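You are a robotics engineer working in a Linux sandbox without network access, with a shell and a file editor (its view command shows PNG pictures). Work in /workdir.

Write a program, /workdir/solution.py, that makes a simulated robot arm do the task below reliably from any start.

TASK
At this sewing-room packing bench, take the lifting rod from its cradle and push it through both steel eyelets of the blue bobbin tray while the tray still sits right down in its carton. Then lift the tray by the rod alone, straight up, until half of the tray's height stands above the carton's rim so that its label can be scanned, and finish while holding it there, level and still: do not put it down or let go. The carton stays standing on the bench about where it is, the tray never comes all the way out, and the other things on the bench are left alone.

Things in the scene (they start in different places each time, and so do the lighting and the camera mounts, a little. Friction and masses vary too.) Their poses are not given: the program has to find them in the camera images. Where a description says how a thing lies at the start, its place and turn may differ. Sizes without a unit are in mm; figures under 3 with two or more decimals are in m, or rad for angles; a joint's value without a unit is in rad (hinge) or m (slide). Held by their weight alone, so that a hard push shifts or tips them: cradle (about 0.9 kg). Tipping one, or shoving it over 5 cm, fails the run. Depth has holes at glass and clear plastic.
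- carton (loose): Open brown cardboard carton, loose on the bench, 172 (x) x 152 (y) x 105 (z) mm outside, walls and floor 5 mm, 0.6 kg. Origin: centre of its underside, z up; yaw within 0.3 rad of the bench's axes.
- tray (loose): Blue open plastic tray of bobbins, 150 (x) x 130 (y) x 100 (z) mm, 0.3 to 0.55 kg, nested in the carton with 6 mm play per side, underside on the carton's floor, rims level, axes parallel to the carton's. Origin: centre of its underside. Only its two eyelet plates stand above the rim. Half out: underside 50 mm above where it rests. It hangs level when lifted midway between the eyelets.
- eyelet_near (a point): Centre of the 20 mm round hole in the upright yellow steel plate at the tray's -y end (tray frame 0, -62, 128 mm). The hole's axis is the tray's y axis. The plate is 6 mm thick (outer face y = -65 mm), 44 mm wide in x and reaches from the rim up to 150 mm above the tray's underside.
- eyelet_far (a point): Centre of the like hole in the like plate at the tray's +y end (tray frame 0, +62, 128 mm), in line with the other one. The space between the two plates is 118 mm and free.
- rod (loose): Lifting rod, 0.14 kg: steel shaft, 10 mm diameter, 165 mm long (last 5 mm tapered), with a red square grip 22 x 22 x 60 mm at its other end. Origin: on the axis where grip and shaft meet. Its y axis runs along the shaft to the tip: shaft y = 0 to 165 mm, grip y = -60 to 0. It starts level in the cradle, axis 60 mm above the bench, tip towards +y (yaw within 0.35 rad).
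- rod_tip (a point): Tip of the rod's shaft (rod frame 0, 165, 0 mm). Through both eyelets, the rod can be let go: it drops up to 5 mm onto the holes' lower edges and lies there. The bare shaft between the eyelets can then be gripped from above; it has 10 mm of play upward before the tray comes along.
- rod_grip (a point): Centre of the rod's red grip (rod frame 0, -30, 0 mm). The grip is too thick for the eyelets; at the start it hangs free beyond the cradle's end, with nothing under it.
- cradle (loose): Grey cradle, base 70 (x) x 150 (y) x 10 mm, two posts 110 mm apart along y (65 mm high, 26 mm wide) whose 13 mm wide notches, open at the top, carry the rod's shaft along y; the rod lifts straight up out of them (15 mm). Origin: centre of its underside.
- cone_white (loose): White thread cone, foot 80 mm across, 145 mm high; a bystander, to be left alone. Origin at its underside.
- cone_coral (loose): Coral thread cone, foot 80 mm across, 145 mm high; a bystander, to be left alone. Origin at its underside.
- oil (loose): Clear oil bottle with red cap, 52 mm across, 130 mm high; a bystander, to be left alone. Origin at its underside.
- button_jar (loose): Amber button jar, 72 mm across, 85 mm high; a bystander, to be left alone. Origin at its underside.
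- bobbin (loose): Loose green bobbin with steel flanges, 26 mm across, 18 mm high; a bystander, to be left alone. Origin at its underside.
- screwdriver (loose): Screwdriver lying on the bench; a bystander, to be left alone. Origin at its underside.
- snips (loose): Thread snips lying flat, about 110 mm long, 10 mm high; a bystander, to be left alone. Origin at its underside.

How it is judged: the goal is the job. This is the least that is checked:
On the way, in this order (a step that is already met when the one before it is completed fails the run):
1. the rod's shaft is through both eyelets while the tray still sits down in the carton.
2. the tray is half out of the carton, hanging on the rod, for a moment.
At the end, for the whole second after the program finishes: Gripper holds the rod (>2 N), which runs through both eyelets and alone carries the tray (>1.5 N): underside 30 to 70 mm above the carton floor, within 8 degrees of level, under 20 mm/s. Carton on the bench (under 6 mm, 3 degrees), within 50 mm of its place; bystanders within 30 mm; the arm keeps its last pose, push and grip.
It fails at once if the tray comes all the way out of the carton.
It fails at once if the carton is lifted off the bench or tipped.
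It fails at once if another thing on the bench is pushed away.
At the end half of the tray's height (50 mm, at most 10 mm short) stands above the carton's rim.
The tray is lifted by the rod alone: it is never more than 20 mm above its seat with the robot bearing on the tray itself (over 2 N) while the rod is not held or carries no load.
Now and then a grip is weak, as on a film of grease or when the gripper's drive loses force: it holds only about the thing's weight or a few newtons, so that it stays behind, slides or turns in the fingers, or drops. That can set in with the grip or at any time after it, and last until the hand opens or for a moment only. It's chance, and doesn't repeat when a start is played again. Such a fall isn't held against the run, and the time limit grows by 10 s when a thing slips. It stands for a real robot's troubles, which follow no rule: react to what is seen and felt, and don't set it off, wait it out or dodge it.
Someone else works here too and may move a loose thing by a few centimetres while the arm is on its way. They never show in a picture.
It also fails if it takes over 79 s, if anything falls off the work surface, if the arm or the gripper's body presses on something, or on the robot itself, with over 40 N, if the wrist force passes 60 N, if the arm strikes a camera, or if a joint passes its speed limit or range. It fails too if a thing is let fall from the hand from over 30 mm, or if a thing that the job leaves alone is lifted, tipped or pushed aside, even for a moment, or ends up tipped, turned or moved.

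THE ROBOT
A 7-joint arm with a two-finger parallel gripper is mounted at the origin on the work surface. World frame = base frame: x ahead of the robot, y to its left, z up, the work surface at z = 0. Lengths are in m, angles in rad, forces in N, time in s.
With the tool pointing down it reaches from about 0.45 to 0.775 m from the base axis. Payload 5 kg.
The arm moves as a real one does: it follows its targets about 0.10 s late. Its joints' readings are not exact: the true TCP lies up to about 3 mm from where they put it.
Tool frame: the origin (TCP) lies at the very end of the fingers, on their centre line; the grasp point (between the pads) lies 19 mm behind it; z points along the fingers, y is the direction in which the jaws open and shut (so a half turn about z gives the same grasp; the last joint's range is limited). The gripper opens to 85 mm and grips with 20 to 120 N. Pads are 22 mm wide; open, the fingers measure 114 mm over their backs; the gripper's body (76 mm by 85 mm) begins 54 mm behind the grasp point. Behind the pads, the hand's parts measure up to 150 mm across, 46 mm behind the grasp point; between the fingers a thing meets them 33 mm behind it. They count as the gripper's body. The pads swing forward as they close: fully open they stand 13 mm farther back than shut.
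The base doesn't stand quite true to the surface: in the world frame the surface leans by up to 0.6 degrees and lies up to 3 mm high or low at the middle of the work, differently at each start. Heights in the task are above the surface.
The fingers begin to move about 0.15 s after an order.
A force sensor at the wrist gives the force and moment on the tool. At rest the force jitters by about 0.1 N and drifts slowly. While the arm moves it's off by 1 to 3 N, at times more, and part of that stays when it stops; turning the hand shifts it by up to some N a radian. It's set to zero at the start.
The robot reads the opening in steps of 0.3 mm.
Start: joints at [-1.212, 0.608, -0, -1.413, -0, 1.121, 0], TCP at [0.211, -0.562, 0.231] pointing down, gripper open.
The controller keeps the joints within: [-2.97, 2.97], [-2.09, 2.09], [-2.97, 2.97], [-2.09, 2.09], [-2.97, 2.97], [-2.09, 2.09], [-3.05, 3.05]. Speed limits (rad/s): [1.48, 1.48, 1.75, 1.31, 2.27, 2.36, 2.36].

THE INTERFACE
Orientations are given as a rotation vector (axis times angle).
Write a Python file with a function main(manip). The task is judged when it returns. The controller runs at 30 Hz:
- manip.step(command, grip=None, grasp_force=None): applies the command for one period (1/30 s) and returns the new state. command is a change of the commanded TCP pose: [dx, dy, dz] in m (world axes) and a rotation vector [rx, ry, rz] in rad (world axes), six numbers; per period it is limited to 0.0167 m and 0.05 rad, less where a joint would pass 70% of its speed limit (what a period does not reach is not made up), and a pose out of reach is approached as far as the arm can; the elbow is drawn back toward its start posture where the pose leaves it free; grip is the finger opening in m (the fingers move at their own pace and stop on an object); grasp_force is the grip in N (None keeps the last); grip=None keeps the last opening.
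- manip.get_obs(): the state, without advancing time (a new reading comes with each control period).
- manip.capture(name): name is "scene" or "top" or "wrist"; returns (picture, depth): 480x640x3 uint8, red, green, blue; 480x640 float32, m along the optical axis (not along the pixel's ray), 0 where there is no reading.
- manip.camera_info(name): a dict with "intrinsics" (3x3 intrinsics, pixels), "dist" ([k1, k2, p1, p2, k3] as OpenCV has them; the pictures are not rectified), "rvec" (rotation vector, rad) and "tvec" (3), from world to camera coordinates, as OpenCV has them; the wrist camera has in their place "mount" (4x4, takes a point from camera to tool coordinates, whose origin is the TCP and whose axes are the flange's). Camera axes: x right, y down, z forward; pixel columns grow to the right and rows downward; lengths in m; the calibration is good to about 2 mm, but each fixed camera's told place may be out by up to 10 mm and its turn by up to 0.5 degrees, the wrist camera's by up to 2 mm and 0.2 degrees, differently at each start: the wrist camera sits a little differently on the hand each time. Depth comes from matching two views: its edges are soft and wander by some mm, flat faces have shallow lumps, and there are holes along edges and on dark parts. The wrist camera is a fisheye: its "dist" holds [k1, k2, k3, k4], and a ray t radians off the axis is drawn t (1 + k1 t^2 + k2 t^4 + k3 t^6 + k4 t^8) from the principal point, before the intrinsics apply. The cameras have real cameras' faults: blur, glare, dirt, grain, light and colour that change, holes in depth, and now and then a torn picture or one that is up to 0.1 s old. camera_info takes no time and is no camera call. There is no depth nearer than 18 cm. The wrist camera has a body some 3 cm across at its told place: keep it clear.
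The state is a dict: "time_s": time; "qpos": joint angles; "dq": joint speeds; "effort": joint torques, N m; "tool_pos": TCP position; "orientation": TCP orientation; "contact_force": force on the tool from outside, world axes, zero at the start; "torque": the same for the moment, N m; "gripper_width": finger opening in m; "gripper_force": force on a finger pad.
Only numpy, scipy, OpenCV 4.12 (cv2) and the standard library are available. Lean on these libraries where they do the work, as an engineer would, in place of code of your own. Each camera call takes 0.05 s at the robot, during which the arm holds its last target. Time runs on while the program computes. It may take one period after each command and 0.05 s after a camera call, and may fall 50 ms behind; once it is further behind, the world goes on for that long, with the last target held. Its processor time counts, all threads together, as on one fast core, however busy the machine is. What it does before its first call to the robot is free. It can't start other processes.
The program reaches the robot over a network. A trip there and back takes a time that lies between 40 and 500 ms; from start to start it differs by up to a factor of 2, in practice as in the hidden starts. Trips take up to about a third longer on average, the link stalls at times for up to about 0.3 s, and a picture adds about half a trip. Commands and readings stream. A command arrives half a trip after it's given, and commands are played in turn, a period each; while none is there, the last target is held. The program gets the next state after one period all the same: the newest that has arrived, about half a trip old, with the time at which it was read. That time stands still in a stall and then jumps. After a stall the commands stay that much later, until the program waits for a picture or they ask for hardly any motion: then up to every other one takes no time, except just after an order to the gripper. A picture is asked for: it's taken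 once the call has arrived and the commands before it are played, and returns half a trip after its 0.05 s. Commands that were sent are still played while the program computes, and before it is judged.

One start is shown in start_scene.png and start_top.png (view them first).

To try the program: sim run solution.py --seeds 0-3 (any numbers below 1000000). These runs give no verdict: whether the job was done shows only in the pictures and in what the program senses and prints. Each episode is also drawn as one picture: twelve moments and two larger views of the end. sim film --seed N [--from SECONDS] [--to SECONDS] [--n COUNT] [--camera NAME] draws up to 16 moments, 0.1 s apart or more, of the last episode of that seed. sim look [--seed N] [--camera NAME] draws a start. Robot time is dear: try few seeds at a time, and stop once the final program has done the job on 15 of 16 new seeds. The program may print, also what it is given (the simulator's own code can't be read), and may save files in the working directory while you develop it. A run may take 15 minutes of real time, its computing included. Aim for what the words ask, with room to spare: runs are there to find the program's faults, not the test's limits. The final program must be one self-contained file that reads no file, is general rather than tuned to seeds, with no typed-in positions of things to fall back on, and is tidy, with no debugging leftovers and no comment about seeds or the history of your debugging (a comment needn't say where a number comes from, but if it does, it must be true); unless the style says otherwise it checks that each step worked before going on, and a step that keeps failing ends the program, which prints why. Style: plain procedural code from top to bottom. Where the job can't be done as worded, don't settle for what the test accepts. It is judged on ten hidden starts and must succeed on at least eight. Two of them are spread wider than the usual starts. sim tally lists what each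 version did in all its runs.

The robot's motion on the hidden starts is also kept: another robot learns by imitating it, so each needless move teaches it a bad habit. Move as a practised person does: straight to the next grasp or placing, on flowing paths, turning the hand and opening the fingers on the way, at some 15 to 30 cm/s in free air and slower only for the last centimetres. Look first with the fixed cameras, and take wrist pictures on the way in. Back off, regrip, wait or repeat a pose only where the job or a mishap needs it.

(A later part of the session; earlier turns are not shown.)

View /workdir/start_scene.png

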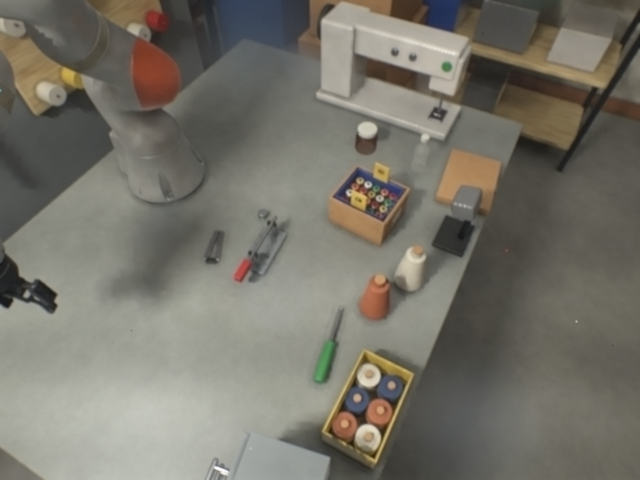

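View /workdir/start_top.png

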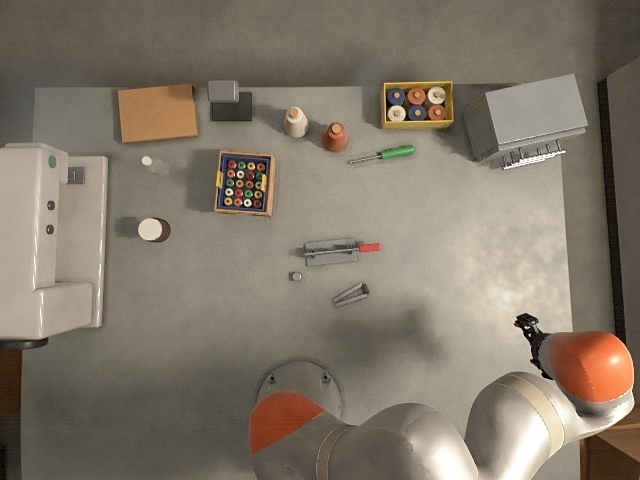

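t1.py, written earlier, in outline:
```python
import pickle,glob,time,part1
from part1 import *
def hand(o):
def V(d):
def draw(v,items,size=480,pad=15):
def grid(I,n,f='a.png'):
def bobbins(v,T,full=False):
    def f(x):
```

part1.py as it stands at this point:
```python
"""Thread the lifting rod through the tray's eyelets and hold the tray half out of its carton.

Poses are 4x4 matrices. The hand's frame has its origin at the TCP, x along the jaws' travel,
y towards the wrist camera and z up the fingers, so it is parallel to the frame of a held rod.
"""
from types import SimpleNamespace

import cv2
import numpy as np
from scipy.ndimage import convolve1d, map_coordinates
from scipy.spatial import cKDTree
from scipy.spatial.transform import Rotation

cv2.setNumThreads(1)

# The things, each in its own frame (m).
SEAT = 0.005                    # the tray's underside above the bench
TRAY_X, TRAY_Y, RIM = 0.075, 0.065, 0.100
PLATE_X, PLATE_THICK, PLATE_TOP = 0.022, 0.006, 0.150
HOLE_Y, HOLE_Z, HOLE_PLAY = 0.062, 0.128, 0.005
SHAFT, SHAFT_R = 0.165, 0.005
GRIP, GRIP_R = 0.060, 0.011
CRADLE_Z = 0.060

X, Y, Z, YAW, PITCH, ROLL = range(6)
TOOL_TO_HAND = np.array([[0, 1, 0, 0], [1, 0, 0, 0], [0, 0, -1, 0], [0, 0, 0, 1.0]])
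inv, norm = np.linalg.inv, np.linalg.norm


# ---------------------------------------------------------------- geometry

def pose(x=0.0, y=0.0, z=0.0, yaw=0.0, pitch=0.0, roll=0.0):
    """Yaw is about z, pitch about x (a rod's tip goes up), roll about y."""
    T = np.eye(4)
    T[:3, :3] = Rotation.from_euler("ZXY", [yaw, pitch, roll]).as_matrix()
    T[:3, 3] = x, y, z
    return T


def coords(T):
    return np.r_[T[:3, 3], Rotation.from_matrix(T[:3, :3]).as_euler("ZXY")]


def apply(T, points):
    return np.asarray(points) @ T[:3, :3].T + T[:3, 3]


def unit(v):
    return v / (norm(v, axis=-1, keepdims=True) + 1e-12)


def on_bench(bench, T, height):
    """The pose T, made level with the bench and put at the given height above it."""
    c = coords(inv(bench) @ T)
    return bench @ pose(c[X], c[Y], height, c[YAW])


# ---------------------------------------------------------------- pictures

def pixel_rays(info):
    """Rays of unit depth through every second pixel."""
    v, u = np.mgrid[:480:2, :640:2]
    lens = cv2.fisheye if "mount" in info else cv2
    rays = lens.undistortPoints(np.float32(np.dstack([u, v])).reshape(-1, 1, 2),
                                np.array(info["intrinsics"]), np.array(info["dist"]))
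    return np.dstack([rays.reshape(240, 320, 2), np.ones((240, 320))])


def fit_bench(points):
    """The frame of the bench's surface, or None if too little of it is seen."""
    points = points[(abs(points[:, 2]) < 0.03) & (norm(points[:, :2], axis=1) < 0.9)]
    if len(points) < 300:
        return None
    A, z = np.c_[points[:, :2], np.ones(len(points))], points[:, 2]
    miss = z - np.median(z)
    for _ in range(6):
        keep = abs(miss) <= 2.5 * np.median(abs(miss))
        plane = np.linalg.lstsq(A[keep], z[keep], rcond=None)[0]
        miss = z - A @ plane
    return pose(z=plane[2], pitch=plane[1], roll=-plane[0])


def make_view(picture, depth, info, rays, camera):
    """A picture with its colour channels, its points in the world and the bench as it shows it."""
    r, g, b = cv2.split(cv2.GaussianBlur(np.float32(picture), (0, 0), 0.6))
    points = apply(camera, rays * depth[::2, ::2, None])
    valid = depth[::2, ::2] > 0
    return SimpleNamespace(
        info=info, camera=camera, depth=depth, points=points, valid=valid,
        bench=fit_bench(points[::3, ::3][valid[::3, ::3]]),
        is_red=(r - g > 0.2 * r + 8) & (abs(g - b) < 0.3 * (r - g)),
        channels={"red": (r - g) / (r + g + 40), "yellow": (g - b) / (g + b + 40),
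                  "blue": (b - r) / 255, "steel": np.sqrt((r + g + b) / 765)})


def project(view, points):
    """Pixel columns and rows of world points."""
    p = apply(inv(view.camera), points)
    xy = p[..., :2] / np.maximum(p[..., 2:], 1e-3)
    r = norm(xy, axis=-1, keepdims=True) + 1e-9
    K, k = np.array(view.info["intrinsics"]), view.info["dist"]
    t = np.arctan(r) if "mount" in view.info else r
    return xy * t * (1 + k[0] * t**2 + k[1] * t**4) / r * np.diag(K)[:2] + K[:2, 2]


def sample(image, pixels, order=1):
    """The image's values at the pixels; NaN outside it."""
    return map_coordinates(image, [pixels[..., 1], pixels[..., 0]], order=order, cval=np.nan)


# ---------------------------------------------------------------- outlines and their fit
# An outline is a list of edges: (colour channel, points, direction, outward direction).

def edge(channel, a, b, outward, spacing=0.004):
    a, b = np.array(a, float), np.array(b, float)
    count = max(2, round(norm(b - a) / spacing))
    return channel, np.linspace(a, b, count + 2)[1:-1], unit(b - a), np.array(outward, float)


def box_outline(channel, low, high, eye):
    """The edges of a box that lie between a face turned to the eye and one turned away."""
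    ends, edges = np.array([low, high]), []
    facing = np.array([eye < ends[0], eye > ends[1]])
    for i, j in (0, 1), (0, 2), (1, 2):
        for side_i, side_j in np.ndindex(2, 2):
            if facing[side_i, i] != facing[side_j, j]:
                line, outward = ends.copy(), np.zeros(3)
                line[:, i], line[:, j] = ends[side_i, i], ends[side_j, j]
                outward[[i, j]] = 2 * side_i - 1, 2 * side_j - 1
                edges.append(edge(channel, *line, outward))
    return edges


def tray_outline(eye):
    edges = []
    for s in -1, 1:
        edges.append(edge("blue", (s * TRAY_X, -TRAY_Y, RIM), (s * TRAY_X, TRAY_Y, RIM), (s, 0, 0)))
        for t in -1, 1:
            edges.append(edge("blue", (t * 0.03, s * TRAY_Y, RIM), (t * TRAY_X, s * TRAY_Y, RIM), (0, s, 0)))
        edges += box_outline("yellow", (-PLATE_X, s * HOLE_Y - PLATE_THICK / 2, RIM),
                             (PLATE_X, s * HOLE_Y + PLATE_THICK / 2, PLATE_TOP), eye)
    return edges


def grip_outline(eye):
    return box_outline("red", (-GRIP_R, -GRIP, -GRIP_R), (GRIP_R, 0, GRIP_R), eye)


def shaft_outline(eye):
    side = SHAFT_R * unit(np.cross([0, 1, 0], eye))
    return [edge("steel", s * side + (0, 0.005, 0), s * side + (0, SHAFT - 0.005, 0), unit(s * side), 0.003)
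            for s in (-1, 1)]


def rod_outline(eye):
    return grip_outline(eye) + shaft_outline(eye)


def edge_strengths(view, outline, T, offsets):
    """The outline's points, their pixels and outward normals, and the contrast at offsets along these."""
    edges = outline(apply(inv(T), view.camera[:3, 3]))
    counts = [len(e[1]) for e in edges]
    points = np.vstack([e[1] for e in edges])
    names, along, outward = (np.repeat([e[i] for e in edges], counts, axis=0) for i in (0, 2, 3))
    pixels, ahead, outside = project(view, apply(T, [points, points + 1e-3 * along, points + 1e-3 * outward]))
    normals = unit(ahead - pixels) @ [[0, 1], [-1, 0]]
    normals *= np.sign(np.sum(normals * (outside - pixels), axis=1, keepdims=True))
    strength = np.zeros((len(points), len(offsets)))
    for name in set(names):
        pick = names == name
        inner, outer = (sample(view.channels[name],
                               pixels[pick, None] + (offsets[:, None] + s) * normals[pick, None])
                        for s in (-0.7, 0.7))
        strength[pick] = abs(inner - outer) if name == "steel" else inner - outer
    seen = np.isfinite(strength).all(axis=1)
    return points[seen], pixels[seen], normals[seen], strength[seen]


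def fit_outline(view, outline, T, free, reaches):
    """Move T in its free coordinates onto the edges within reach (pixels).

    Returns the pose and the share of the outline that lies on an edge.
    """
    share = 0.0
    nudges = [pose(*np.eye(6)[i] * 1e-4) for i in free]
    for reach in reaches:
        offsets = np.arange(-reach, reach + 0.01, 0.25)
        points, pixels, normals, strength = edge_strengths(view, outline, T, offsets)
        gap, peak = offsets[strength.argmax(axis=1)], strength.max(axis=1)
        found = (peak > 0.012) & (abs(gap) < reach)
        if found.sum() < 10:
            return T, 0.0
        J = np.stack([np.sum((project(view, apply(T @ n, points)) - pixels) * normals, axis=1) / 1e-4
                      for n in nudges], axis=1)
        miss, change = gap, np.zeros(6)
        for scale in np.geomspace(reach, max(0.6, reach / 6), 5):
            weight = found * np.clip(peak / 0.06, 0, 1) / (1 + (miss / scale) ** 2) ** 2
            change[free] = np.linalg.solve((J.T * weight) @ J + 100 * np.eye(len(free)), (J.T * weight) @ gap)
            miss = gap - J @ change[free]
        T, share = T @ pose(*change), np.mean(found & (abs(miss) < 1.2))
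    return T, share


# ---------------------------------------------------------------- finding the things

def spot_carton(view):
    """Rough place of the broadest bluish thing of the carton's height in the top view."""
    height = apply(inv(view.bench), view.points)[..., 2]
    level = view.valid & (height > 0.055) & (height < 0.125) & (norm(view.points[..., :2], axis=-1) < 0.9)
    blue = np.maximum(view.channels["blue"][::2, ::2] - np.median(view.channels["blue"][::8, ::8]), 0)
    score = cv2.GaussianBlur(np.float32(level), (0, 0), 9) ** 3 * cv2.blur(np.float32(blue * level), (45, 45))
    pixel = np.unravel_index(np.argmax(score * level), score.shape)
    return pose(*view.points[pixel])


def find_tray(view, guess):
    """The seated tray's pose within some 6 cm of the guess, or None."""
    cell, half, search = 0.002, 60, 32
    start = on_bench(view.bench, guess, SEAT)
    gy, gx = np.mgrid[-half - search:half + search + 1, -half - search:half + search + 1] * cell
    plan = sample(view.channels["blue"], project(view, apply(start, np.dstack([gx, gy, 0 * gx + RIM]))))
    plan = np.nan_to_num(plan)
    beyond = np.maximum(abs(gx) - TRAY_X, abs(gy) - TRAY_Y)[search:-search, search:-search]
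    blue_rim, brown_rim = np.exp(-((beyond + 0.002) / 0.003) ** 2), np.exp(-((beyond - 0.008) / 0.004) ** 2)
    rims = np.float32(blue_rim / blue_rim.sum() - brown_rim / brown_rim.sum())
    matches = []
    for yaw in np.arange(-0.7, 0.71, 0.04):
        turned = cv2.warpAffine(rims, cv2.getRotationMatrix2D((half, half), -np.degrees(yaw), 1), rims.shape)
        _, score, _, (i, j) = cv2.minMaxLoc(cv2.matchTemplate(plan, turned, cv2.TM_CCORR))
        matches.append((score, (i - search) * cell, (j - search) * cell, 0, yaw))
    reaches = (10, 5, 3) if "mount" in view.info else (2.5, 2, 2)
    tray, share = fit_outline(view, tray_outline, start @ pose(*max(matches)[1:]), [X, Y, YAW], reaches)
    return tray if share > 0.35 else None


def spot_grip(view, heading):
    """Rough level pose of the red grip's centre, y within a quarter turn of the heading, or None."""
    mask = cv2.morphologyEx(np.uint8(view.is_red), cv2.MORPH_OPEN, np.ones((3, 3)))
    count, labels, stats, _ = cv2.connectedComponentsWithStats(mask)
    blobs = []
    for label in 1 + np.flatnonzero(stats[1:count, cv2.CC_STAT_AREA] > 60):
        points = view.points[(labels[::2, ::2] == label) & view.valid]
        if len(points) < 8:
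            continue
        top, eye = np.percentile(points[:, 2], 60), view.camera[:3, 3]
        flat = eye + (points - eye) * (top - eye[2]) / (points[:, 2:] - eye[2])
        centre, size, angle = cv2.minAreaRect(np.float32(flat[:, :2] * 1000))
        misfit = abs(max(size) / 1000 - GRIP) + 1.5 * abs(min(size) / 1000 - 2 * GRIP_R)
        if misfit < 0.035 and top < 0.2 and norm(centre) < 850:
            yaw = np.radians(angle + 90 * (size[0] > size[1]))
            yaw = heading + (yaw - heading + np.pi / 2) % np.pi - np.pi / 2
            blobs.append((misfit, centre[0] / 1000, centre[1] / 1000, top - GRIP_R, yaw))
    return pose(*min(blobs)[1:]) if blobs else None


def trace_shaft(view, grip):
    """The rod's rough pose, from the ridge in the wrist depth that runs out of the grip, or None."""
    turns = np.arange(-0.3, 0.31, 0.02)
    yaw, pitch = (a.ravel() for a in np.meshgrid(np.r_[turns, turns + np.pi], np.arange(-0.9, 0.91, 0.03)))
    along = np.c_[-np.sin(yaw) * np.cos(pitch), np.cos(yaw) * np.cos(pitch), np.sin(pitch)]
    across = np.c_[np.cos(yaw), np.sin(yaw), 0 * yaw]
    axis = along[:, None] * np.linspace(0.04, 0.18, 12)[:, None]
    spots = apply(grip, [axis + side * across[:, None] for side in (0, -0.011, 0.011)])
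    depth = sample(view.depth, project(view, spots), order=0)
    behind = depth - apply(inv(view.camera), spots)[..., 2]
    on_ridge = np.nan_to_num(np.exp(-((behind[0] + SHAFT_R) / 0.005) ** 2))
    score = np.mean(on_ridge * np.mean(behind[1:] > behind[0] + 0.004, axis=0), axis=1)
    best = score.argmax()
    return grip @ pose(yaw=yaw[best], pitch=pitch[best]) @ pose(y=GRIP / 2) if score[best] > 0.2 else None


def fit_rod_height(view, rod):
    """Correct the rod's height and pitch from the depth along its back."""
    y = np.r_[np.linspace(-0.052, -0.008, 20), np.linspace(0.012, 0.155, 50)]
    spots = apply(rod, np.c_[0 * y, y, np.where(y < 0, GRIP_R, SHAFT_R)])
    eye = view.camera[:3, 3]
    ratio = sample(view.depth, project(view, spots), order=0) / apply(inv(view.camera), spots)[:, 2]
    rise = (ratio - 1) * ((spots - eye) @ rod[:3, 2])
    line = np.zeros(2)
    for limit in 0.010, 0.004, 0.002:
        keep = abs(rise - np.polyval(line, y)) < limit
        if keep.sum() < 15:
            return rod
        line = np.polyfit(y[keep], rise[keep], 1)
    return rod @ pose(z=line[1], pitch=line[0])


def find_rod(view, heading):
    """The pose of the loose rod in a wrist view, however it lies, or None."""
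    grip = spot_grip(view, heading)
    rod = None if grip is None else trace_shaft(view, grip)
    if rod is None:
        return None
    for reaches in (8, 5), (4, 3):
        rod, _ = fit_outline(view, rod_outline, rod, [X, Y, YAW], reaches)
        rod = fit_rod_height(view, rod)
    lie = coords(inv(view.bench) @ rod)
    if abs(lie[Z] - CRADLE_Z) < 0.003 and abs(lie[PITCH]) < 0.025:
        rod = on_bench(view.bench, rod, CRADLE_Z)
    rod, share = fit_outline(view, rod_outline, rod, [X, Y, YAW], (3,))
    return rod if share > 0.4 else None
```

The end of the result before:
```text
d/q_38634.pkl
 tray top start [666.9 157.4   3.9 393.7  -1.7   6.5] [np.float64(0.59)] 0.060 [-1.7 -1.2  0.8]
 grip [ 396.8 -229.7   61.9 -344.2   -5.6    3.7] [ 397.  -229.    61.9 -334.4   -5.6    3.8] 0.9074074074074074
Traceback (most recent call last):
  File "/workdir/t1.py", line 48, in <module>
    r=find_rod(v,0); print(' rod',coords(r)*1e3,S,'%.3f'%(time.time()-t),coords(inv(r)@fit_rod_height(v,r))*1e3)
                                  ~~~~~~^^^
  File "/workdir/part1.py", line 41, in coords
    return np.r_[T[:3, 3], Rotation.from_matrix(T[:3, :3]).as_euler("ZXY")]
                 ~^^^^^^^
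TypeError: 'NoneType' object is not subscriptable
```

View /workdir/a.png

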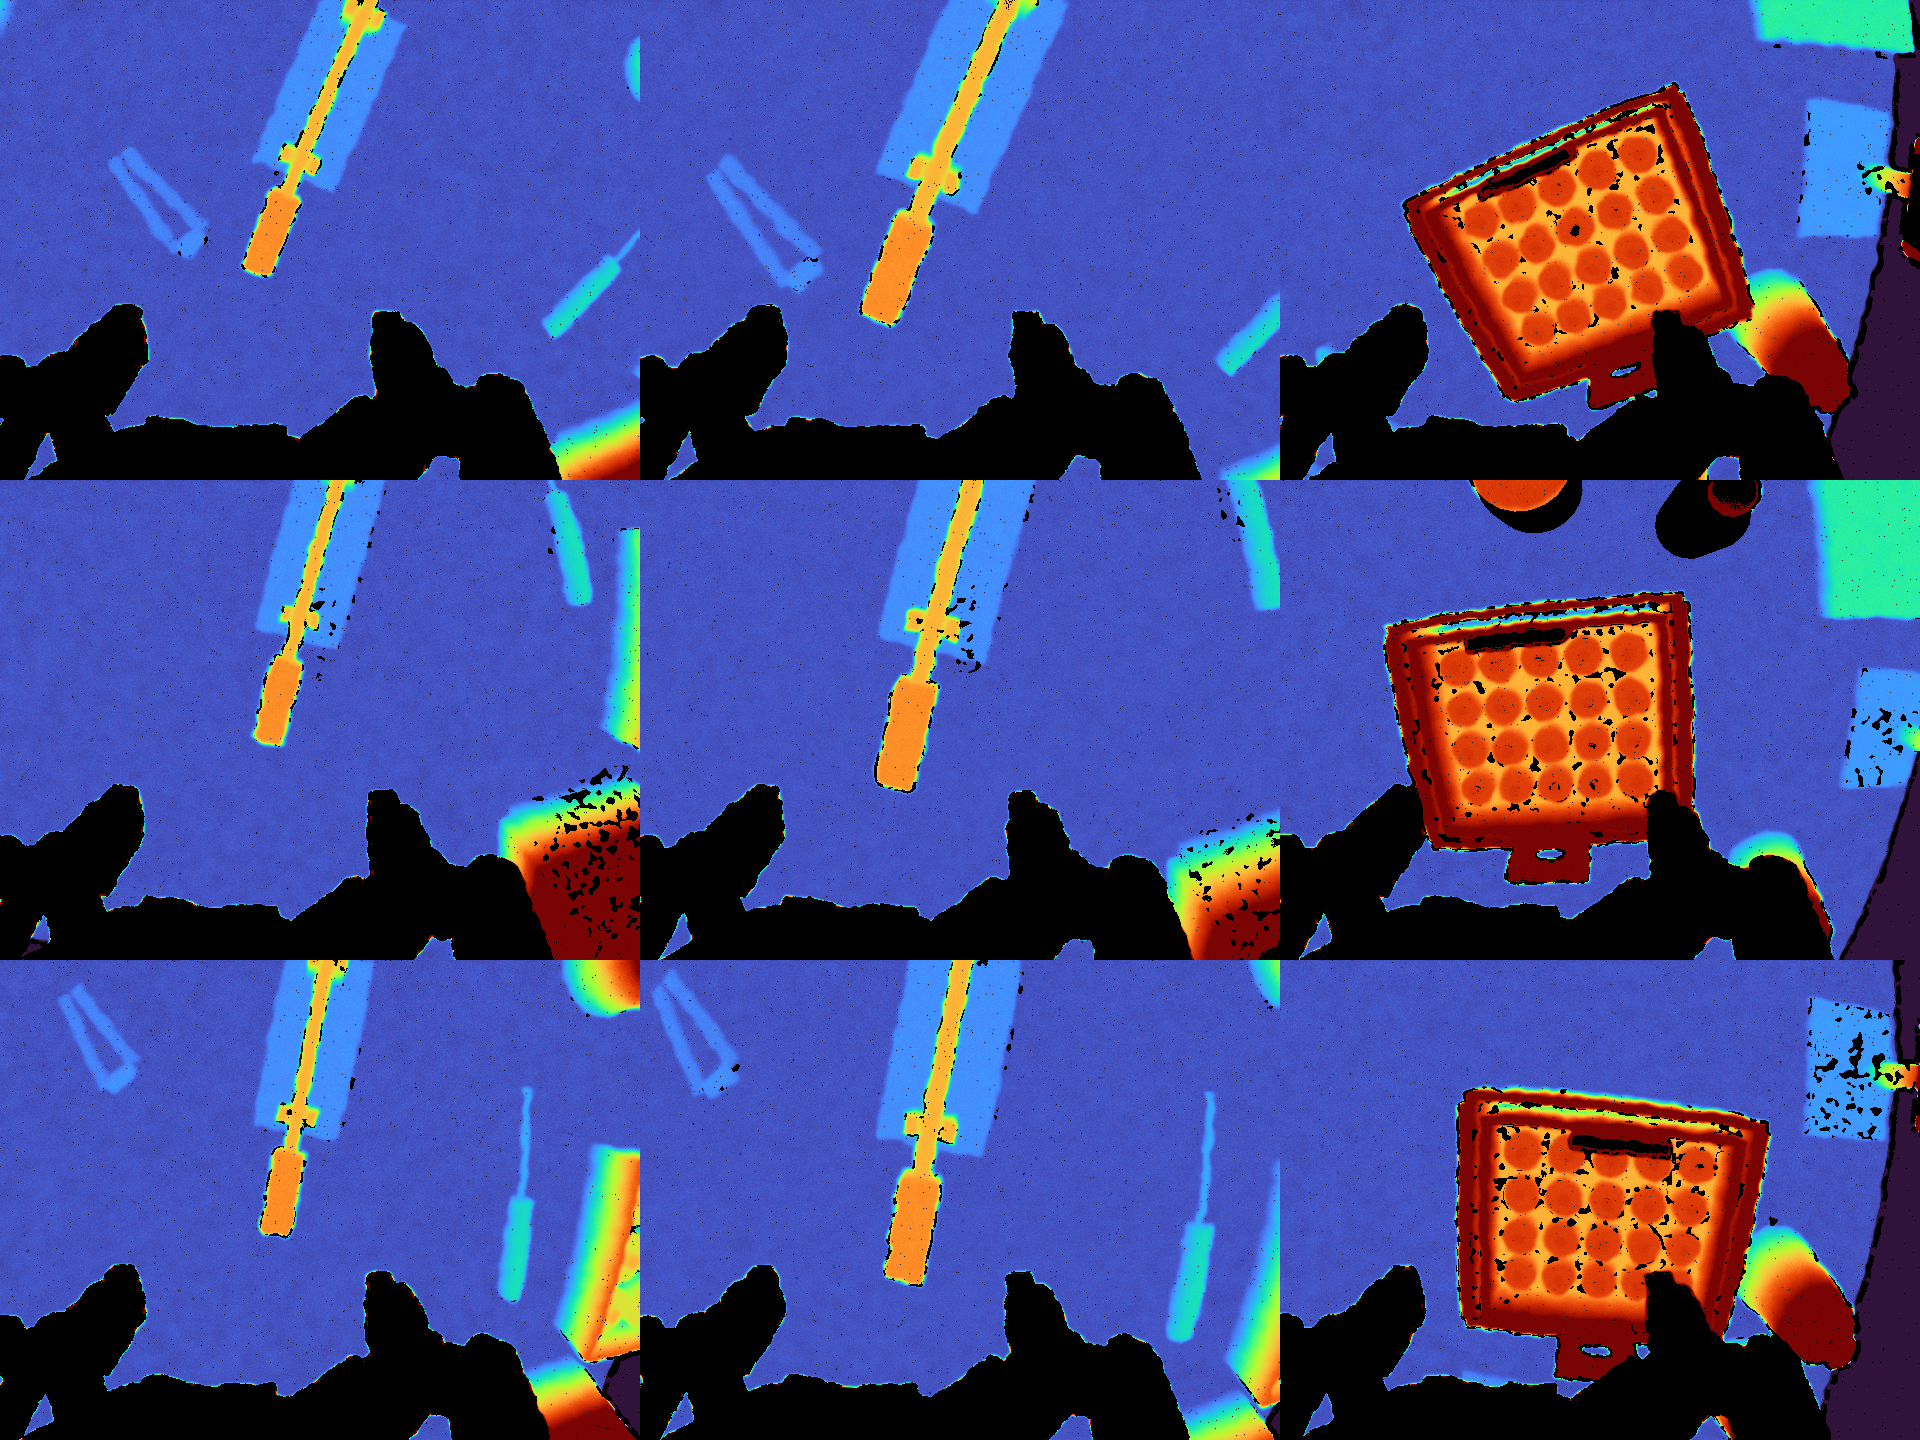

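```bash
cd /workdir; python3 -c "
from t1 import *
I=[]
for f in sorted(glob.glob('d/q_*')):
  D,L=pickle.load(open(f,'rb'))
  for k in 2,3:
    v=V(D[k]); g=spot_grip(v,0); print(coords(g)*1e3); r=trace_shaft(v,g); print(coords(r)*1e3)
    for re in (8,5),(4,3):
      r,s=fo(v,rod_outline,r,[X,Y,YAW],re); print(coords(r)*1e3,s); r=fit_rod_height(v,r); print(coords(inv(v.bench)@r)*1e3)
    I.append(draw(v,[(rod_outline,r)],640))
grid(I,3)"
```

View /workdir/a.png

```text
[ 377.2 -261.9   64.3 -399.7    0.     0. ]
[ 388.9 -234.3   64.3 -399.7    0.    -0. ]
[ 388.3 -238.1   64.3 -408.6    0.    -0. ] 0.3581081081081081
[ 387.8 -238.2   59.5 -408.7   -7.7   -7.4]
[ 388.3 -238.6   64.2 -406.2  -13.5    0. ] 0.3933333333333333
[ 387.8 -238.7   59.5 -406.2   -7.8   -7.4]
[ 377.8 -261.3   63.8 -400.7    0.     0. ]
[ 390.  -233.9   62.9 -420.7  -30.    -0. ]
[ 389.7 -234.8   62.9 -409.2  -30.     0.3] 0.2803030303030303
[ 389.1 -235.    59.6 -409.3   -3.6   -7. ]
[ 390.1 -235.    63.8 -407.2   -9.8    0.4] 0.4090909090909091
[ 389.6 -235.2   59.4 -407.2   -3.3   -7. ]
[ 494.4 -422.4   62.  -268.     0.     0. ]
[ 501.7 -393.3   62.  -248.     0.     0. ]
[ 500.6 -397.8   62.  -238.2    0.    -0. ] 0.36496350364963503
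[ 500.2 -397.9   59.5 -238.3  -13.4   -4.8]
[ 500.5 -397.4   61.9 -238.1  -17.7    0. ] 0.3669064748201439
[ 500.2 -397.5   59.4 -238.1   -7.9   -4.8]
[ 494.8 -421.6   62.  -269.3    0.     0. ]
[ 502.8 -392.7   62.  -269.3    0.    -0. ]
[ 503.5 -393.2   62.  -279.2    0.     0. ] 0.39669421487603307
[ 503.1 -393.4   59.5 -279.2    0.7   -4.5]
[ 503.5 -393.3   61.8 -277.3   -4.4    0. ] 0.4262295081967213
[ 503.2 -393.5   59.6 -277.3   -2.2   -4.5]
[ 521.2 -295.6   60.8 -188.7    0.     0. ]
[ 527.4 -266.2   60.8 -208.7    0.    -0. ]
[ 527.  -269.9   60.8 -198.9    0.    -0. ] 0.4225352112676056
[ 526.3 -269.8   59.7 -198.9   -2.5  -12. ]
[ 527.1 -270.    60.7 -199.2   -3.    -0. ] 0.46153846153846156
[ 526.4 -269.9   59.7 -199.3   -2.1  -12.1]
[ 521.7 -294.8   60.8 -188.8    0.     0. ]
[ 527.9 -265.5   60.8 -208.8    0.    -0. ]
[ 527.1 -266.3   60.8 -203.7    0.    -0. ] 0.30158730158730157
[ 526.4 -266.2   59.8 -203.7    0.4  -12.1]
[ 526.8 -266.2   60.9 -196.6   -0.9    0. ] 0.4523809523809524
[ 526.1 -266.1   59.9 -196.6    2.1  -12.1]
```

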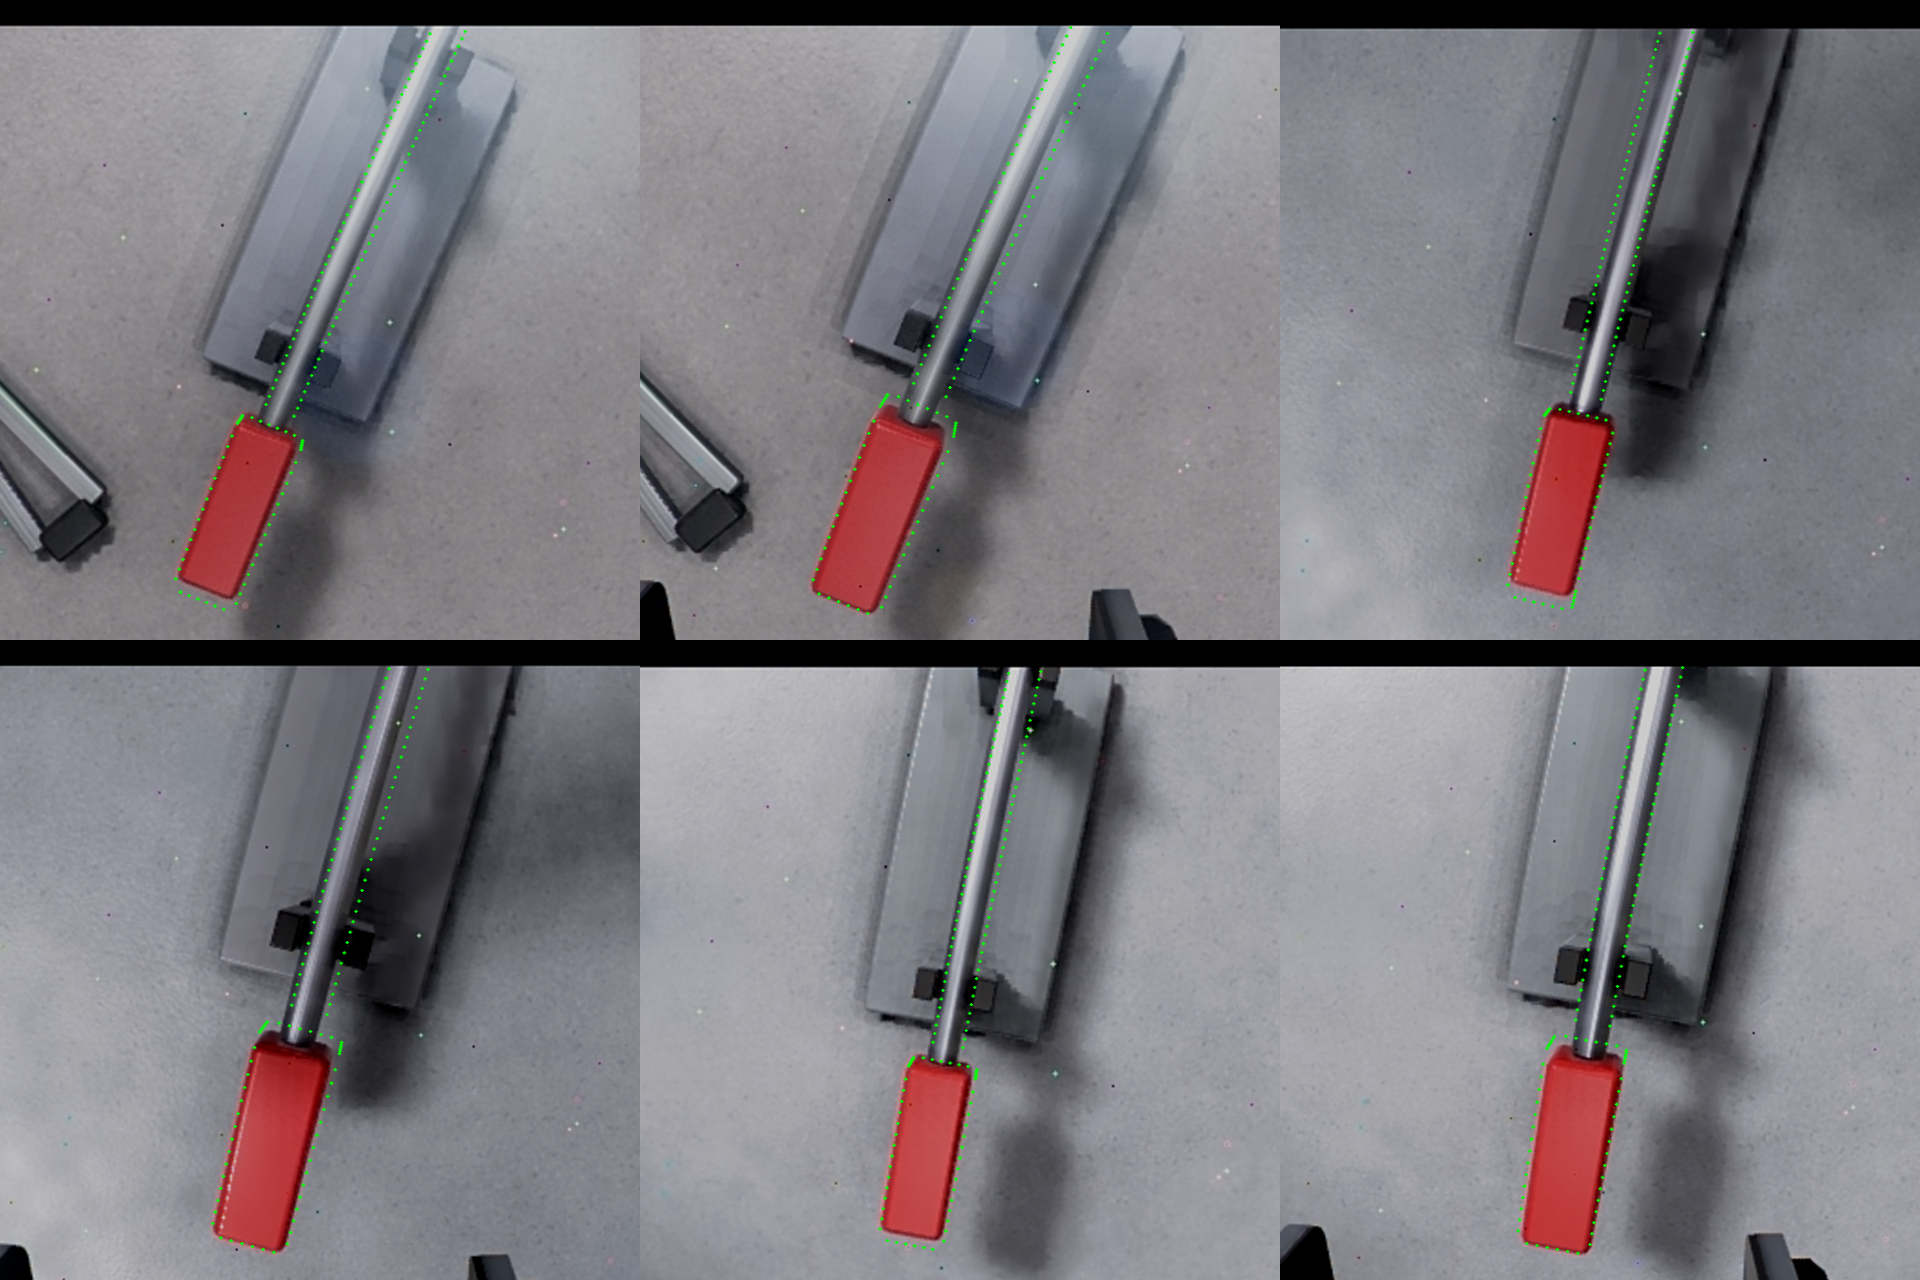

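```bash
cd /workdir; python3 - <<'E'
s=open('part1.py').read()
s=s.replace('''def box_outline(channel, low, high, eye):''','''def box_outline(channel, low, high, eye, rounding=0.0):''')
s=s.replace('''np.array([low, high]), []''','''np.array([low, high]) + [[rounding], [-rounding]], []''')
s=s.replace('''                edges.append(edge(channel, *line, outward))''','''                normal = unit(np.cross(line[1] - line[0], eye - line[0]))
                normal *= np.sign(normal @ outward)
                edges.append(edge(channel, *(line + rounding * normal), normal))''')
s=s.replace("(GRIP_R, 0, GRIP_R), eye)","(GRIP_R, 0, GRIP_R), eye, rounding=0.003)")
s=s.replace('abs(inner - outer) if name == "steel" else inner - outer','inner - outer').replace('"steel": np.sqrt','"dark": -np.sqrt').replace('"steel"','"dark"')
open('part1.py','w').write(s)
E
OMP_NUM_THREADS=1 python3 t1.py
```

View /workdir/a.png

```text
d/q_38634.pkl
 tray top start [666.9 157.4   3.9 393.7  -1.7   6.5] [np.float64(0.59)] 0.075 [-1.7 -1.2  0.8]
 grip [ 396.8 -229.7   61.9 -344.2   -5.6    3.7] [ 397.6 -229.3   61.9 -352.7   -5.6    3.7] 0.9285714285714286
 rod [ 387.3 -238.3   64.7 -397.2   -5.6    7.5] [np.float64(0.69)] 0.039 [ 0.  -0.  -0.6  0.   0.8 -0. ]
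 rod [ 388.6 -235.7   64.1 -395.7   -6.1    7.4] [np.float64(0.59)] 0.039 [ 0.  -0.  -0.4 -0.  -1.9 -0. ]
 tray top mid [666.8 157.    4.6 386.1  -2.    5.5] [np.float64(0.55)] 0.056 [-1.4 -1.2  1.5]
 tray wrist tray_a [656.6 149.7   6.5 403.6  -1.8   9. ] [np.float64(0.8)] 0.057 [-0.  -2.2 -0.  -1.9 -1.1 25.6]
 tray wrist tray_b [657.1 149.9   6.5 401.7  -2.3   8.5] [np.float64(0.7)] 0.062 [ 3.9  7.8  0.3 -2.  -1.2 23.5]
d/q_49856.pkl
 tray top start [569.7 217.8   7.4  79.   -0.6   2.7] [np.float64(0.62)] 0.059 [ 2.2  3.7 -0.1]
 grip [ 503.8 -399.6   63.1 -299.    -1.5    2.3] [ 503.3 -397.8   63.1 -239.7   -1.4    2.3] 1.0
 rod [ 501.  -397.2   62.4 -263.    -4.5    4.7] [np.float64(0.82)] 0.038 [ 0.  -0.  -0.3 -0.   4.9  0. ]
 rod [ 500.8 -398.4   62.3 -263.4   -5.1    4.6] [np.float64(0.71)] 0.031 [ 0.   0.  -0.2  0.   0.  -0. ]
 tray top mid [569.8 217.9   7.1  77.8  -1.    3.1] [np.float64(0.61)] 0.055 [1.9 3.7 0.1]
 tray wrist tray_a [571.2 224.    6.6  76.2  -4.7   3.6] [np.float64(0.86)] 0.056 [ 3.4 -2.9 -0.1 -2.3 -1.5 30.2]
 tray wrist tray_b [571.1 224.4   6.9  76.6  -5.3   2.7] [np.float64(0.71)] 0.056 [ 3.6  7.5 -0.  -1.9 -1.  22.9]
d/q_52218.pkl
 tray top start [668.3  90.4   5.5 -42.9   9.5   8.4] [np.float64(0.46)] 0.060 [-1.6  0.5 -4.8]
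 grip [ 527.  -260.1   58.1 -173.7    8.3    9.5] [ 527.1 -261.6   58.1 -169.2    8.4    9.5] 1.0
 rod [ 526.1 -269.3   61.  -193.5   -0.4   12.1] [np.float64(0.75)] 0.033 [ 0.   0.  -0.3 -0.   1.6 -0. ]
 rod [ 526.7 -267.3   61.  -195.1   -1.2   12.1] [np.float64(0.7)] 0.030 [ 0.  -0.  -0.1  0.   0.7 -0. ]
 tray top mid [667.8  90.5   5.6 -43.    9.6   8.5] [np.float64(0.49)] 0.054 [-1.1  0.4 -4.8]
 tray wrist tray_a [666.8  85.    6.4 -87.4  -0.7  10.2] [np.float64(0.73)] 0.056 [-0.9 -0.6 -0.2 -1.7 -0.9 24.5]
 tray wrist tray_b [667.1  85.    6.7 -86.5  -1.4   9.3] [np.float64(0.74)] 0.053 [-1.7  9.4 -0.2 -1.9 -0.9 24.2]
d/s_45376.pkl
 tray top start [411.1 213.4   4.2 -18.3  -3.8   0.3] [np.float64(0.69)] 0.057 [ 0.8 -0.9  0.2]
Traceback (most recent call last):
  File "/workdir/t1.py", line 46, in <module>
    g=on_bench(v.bench,spot_grip(v,0)@pose(y=.03),.06); g2,s=fo(v,grip_outline,g,[X,Y,YAW],(3,2,2)); print(' grip',coords(g)*1e3,coords(g2)*1e3,s); I.append(draw(v,[(rod_outline,g2)],380))
                       ~~~~~~~~~~~~~~^~~~~~~~~~~~
ValueError: matmul: Input operand 0 does not have enough dimensions (has 0, gufunc core with signature (n?,k),(k,m?)->(n?,m?) requires 1)
```

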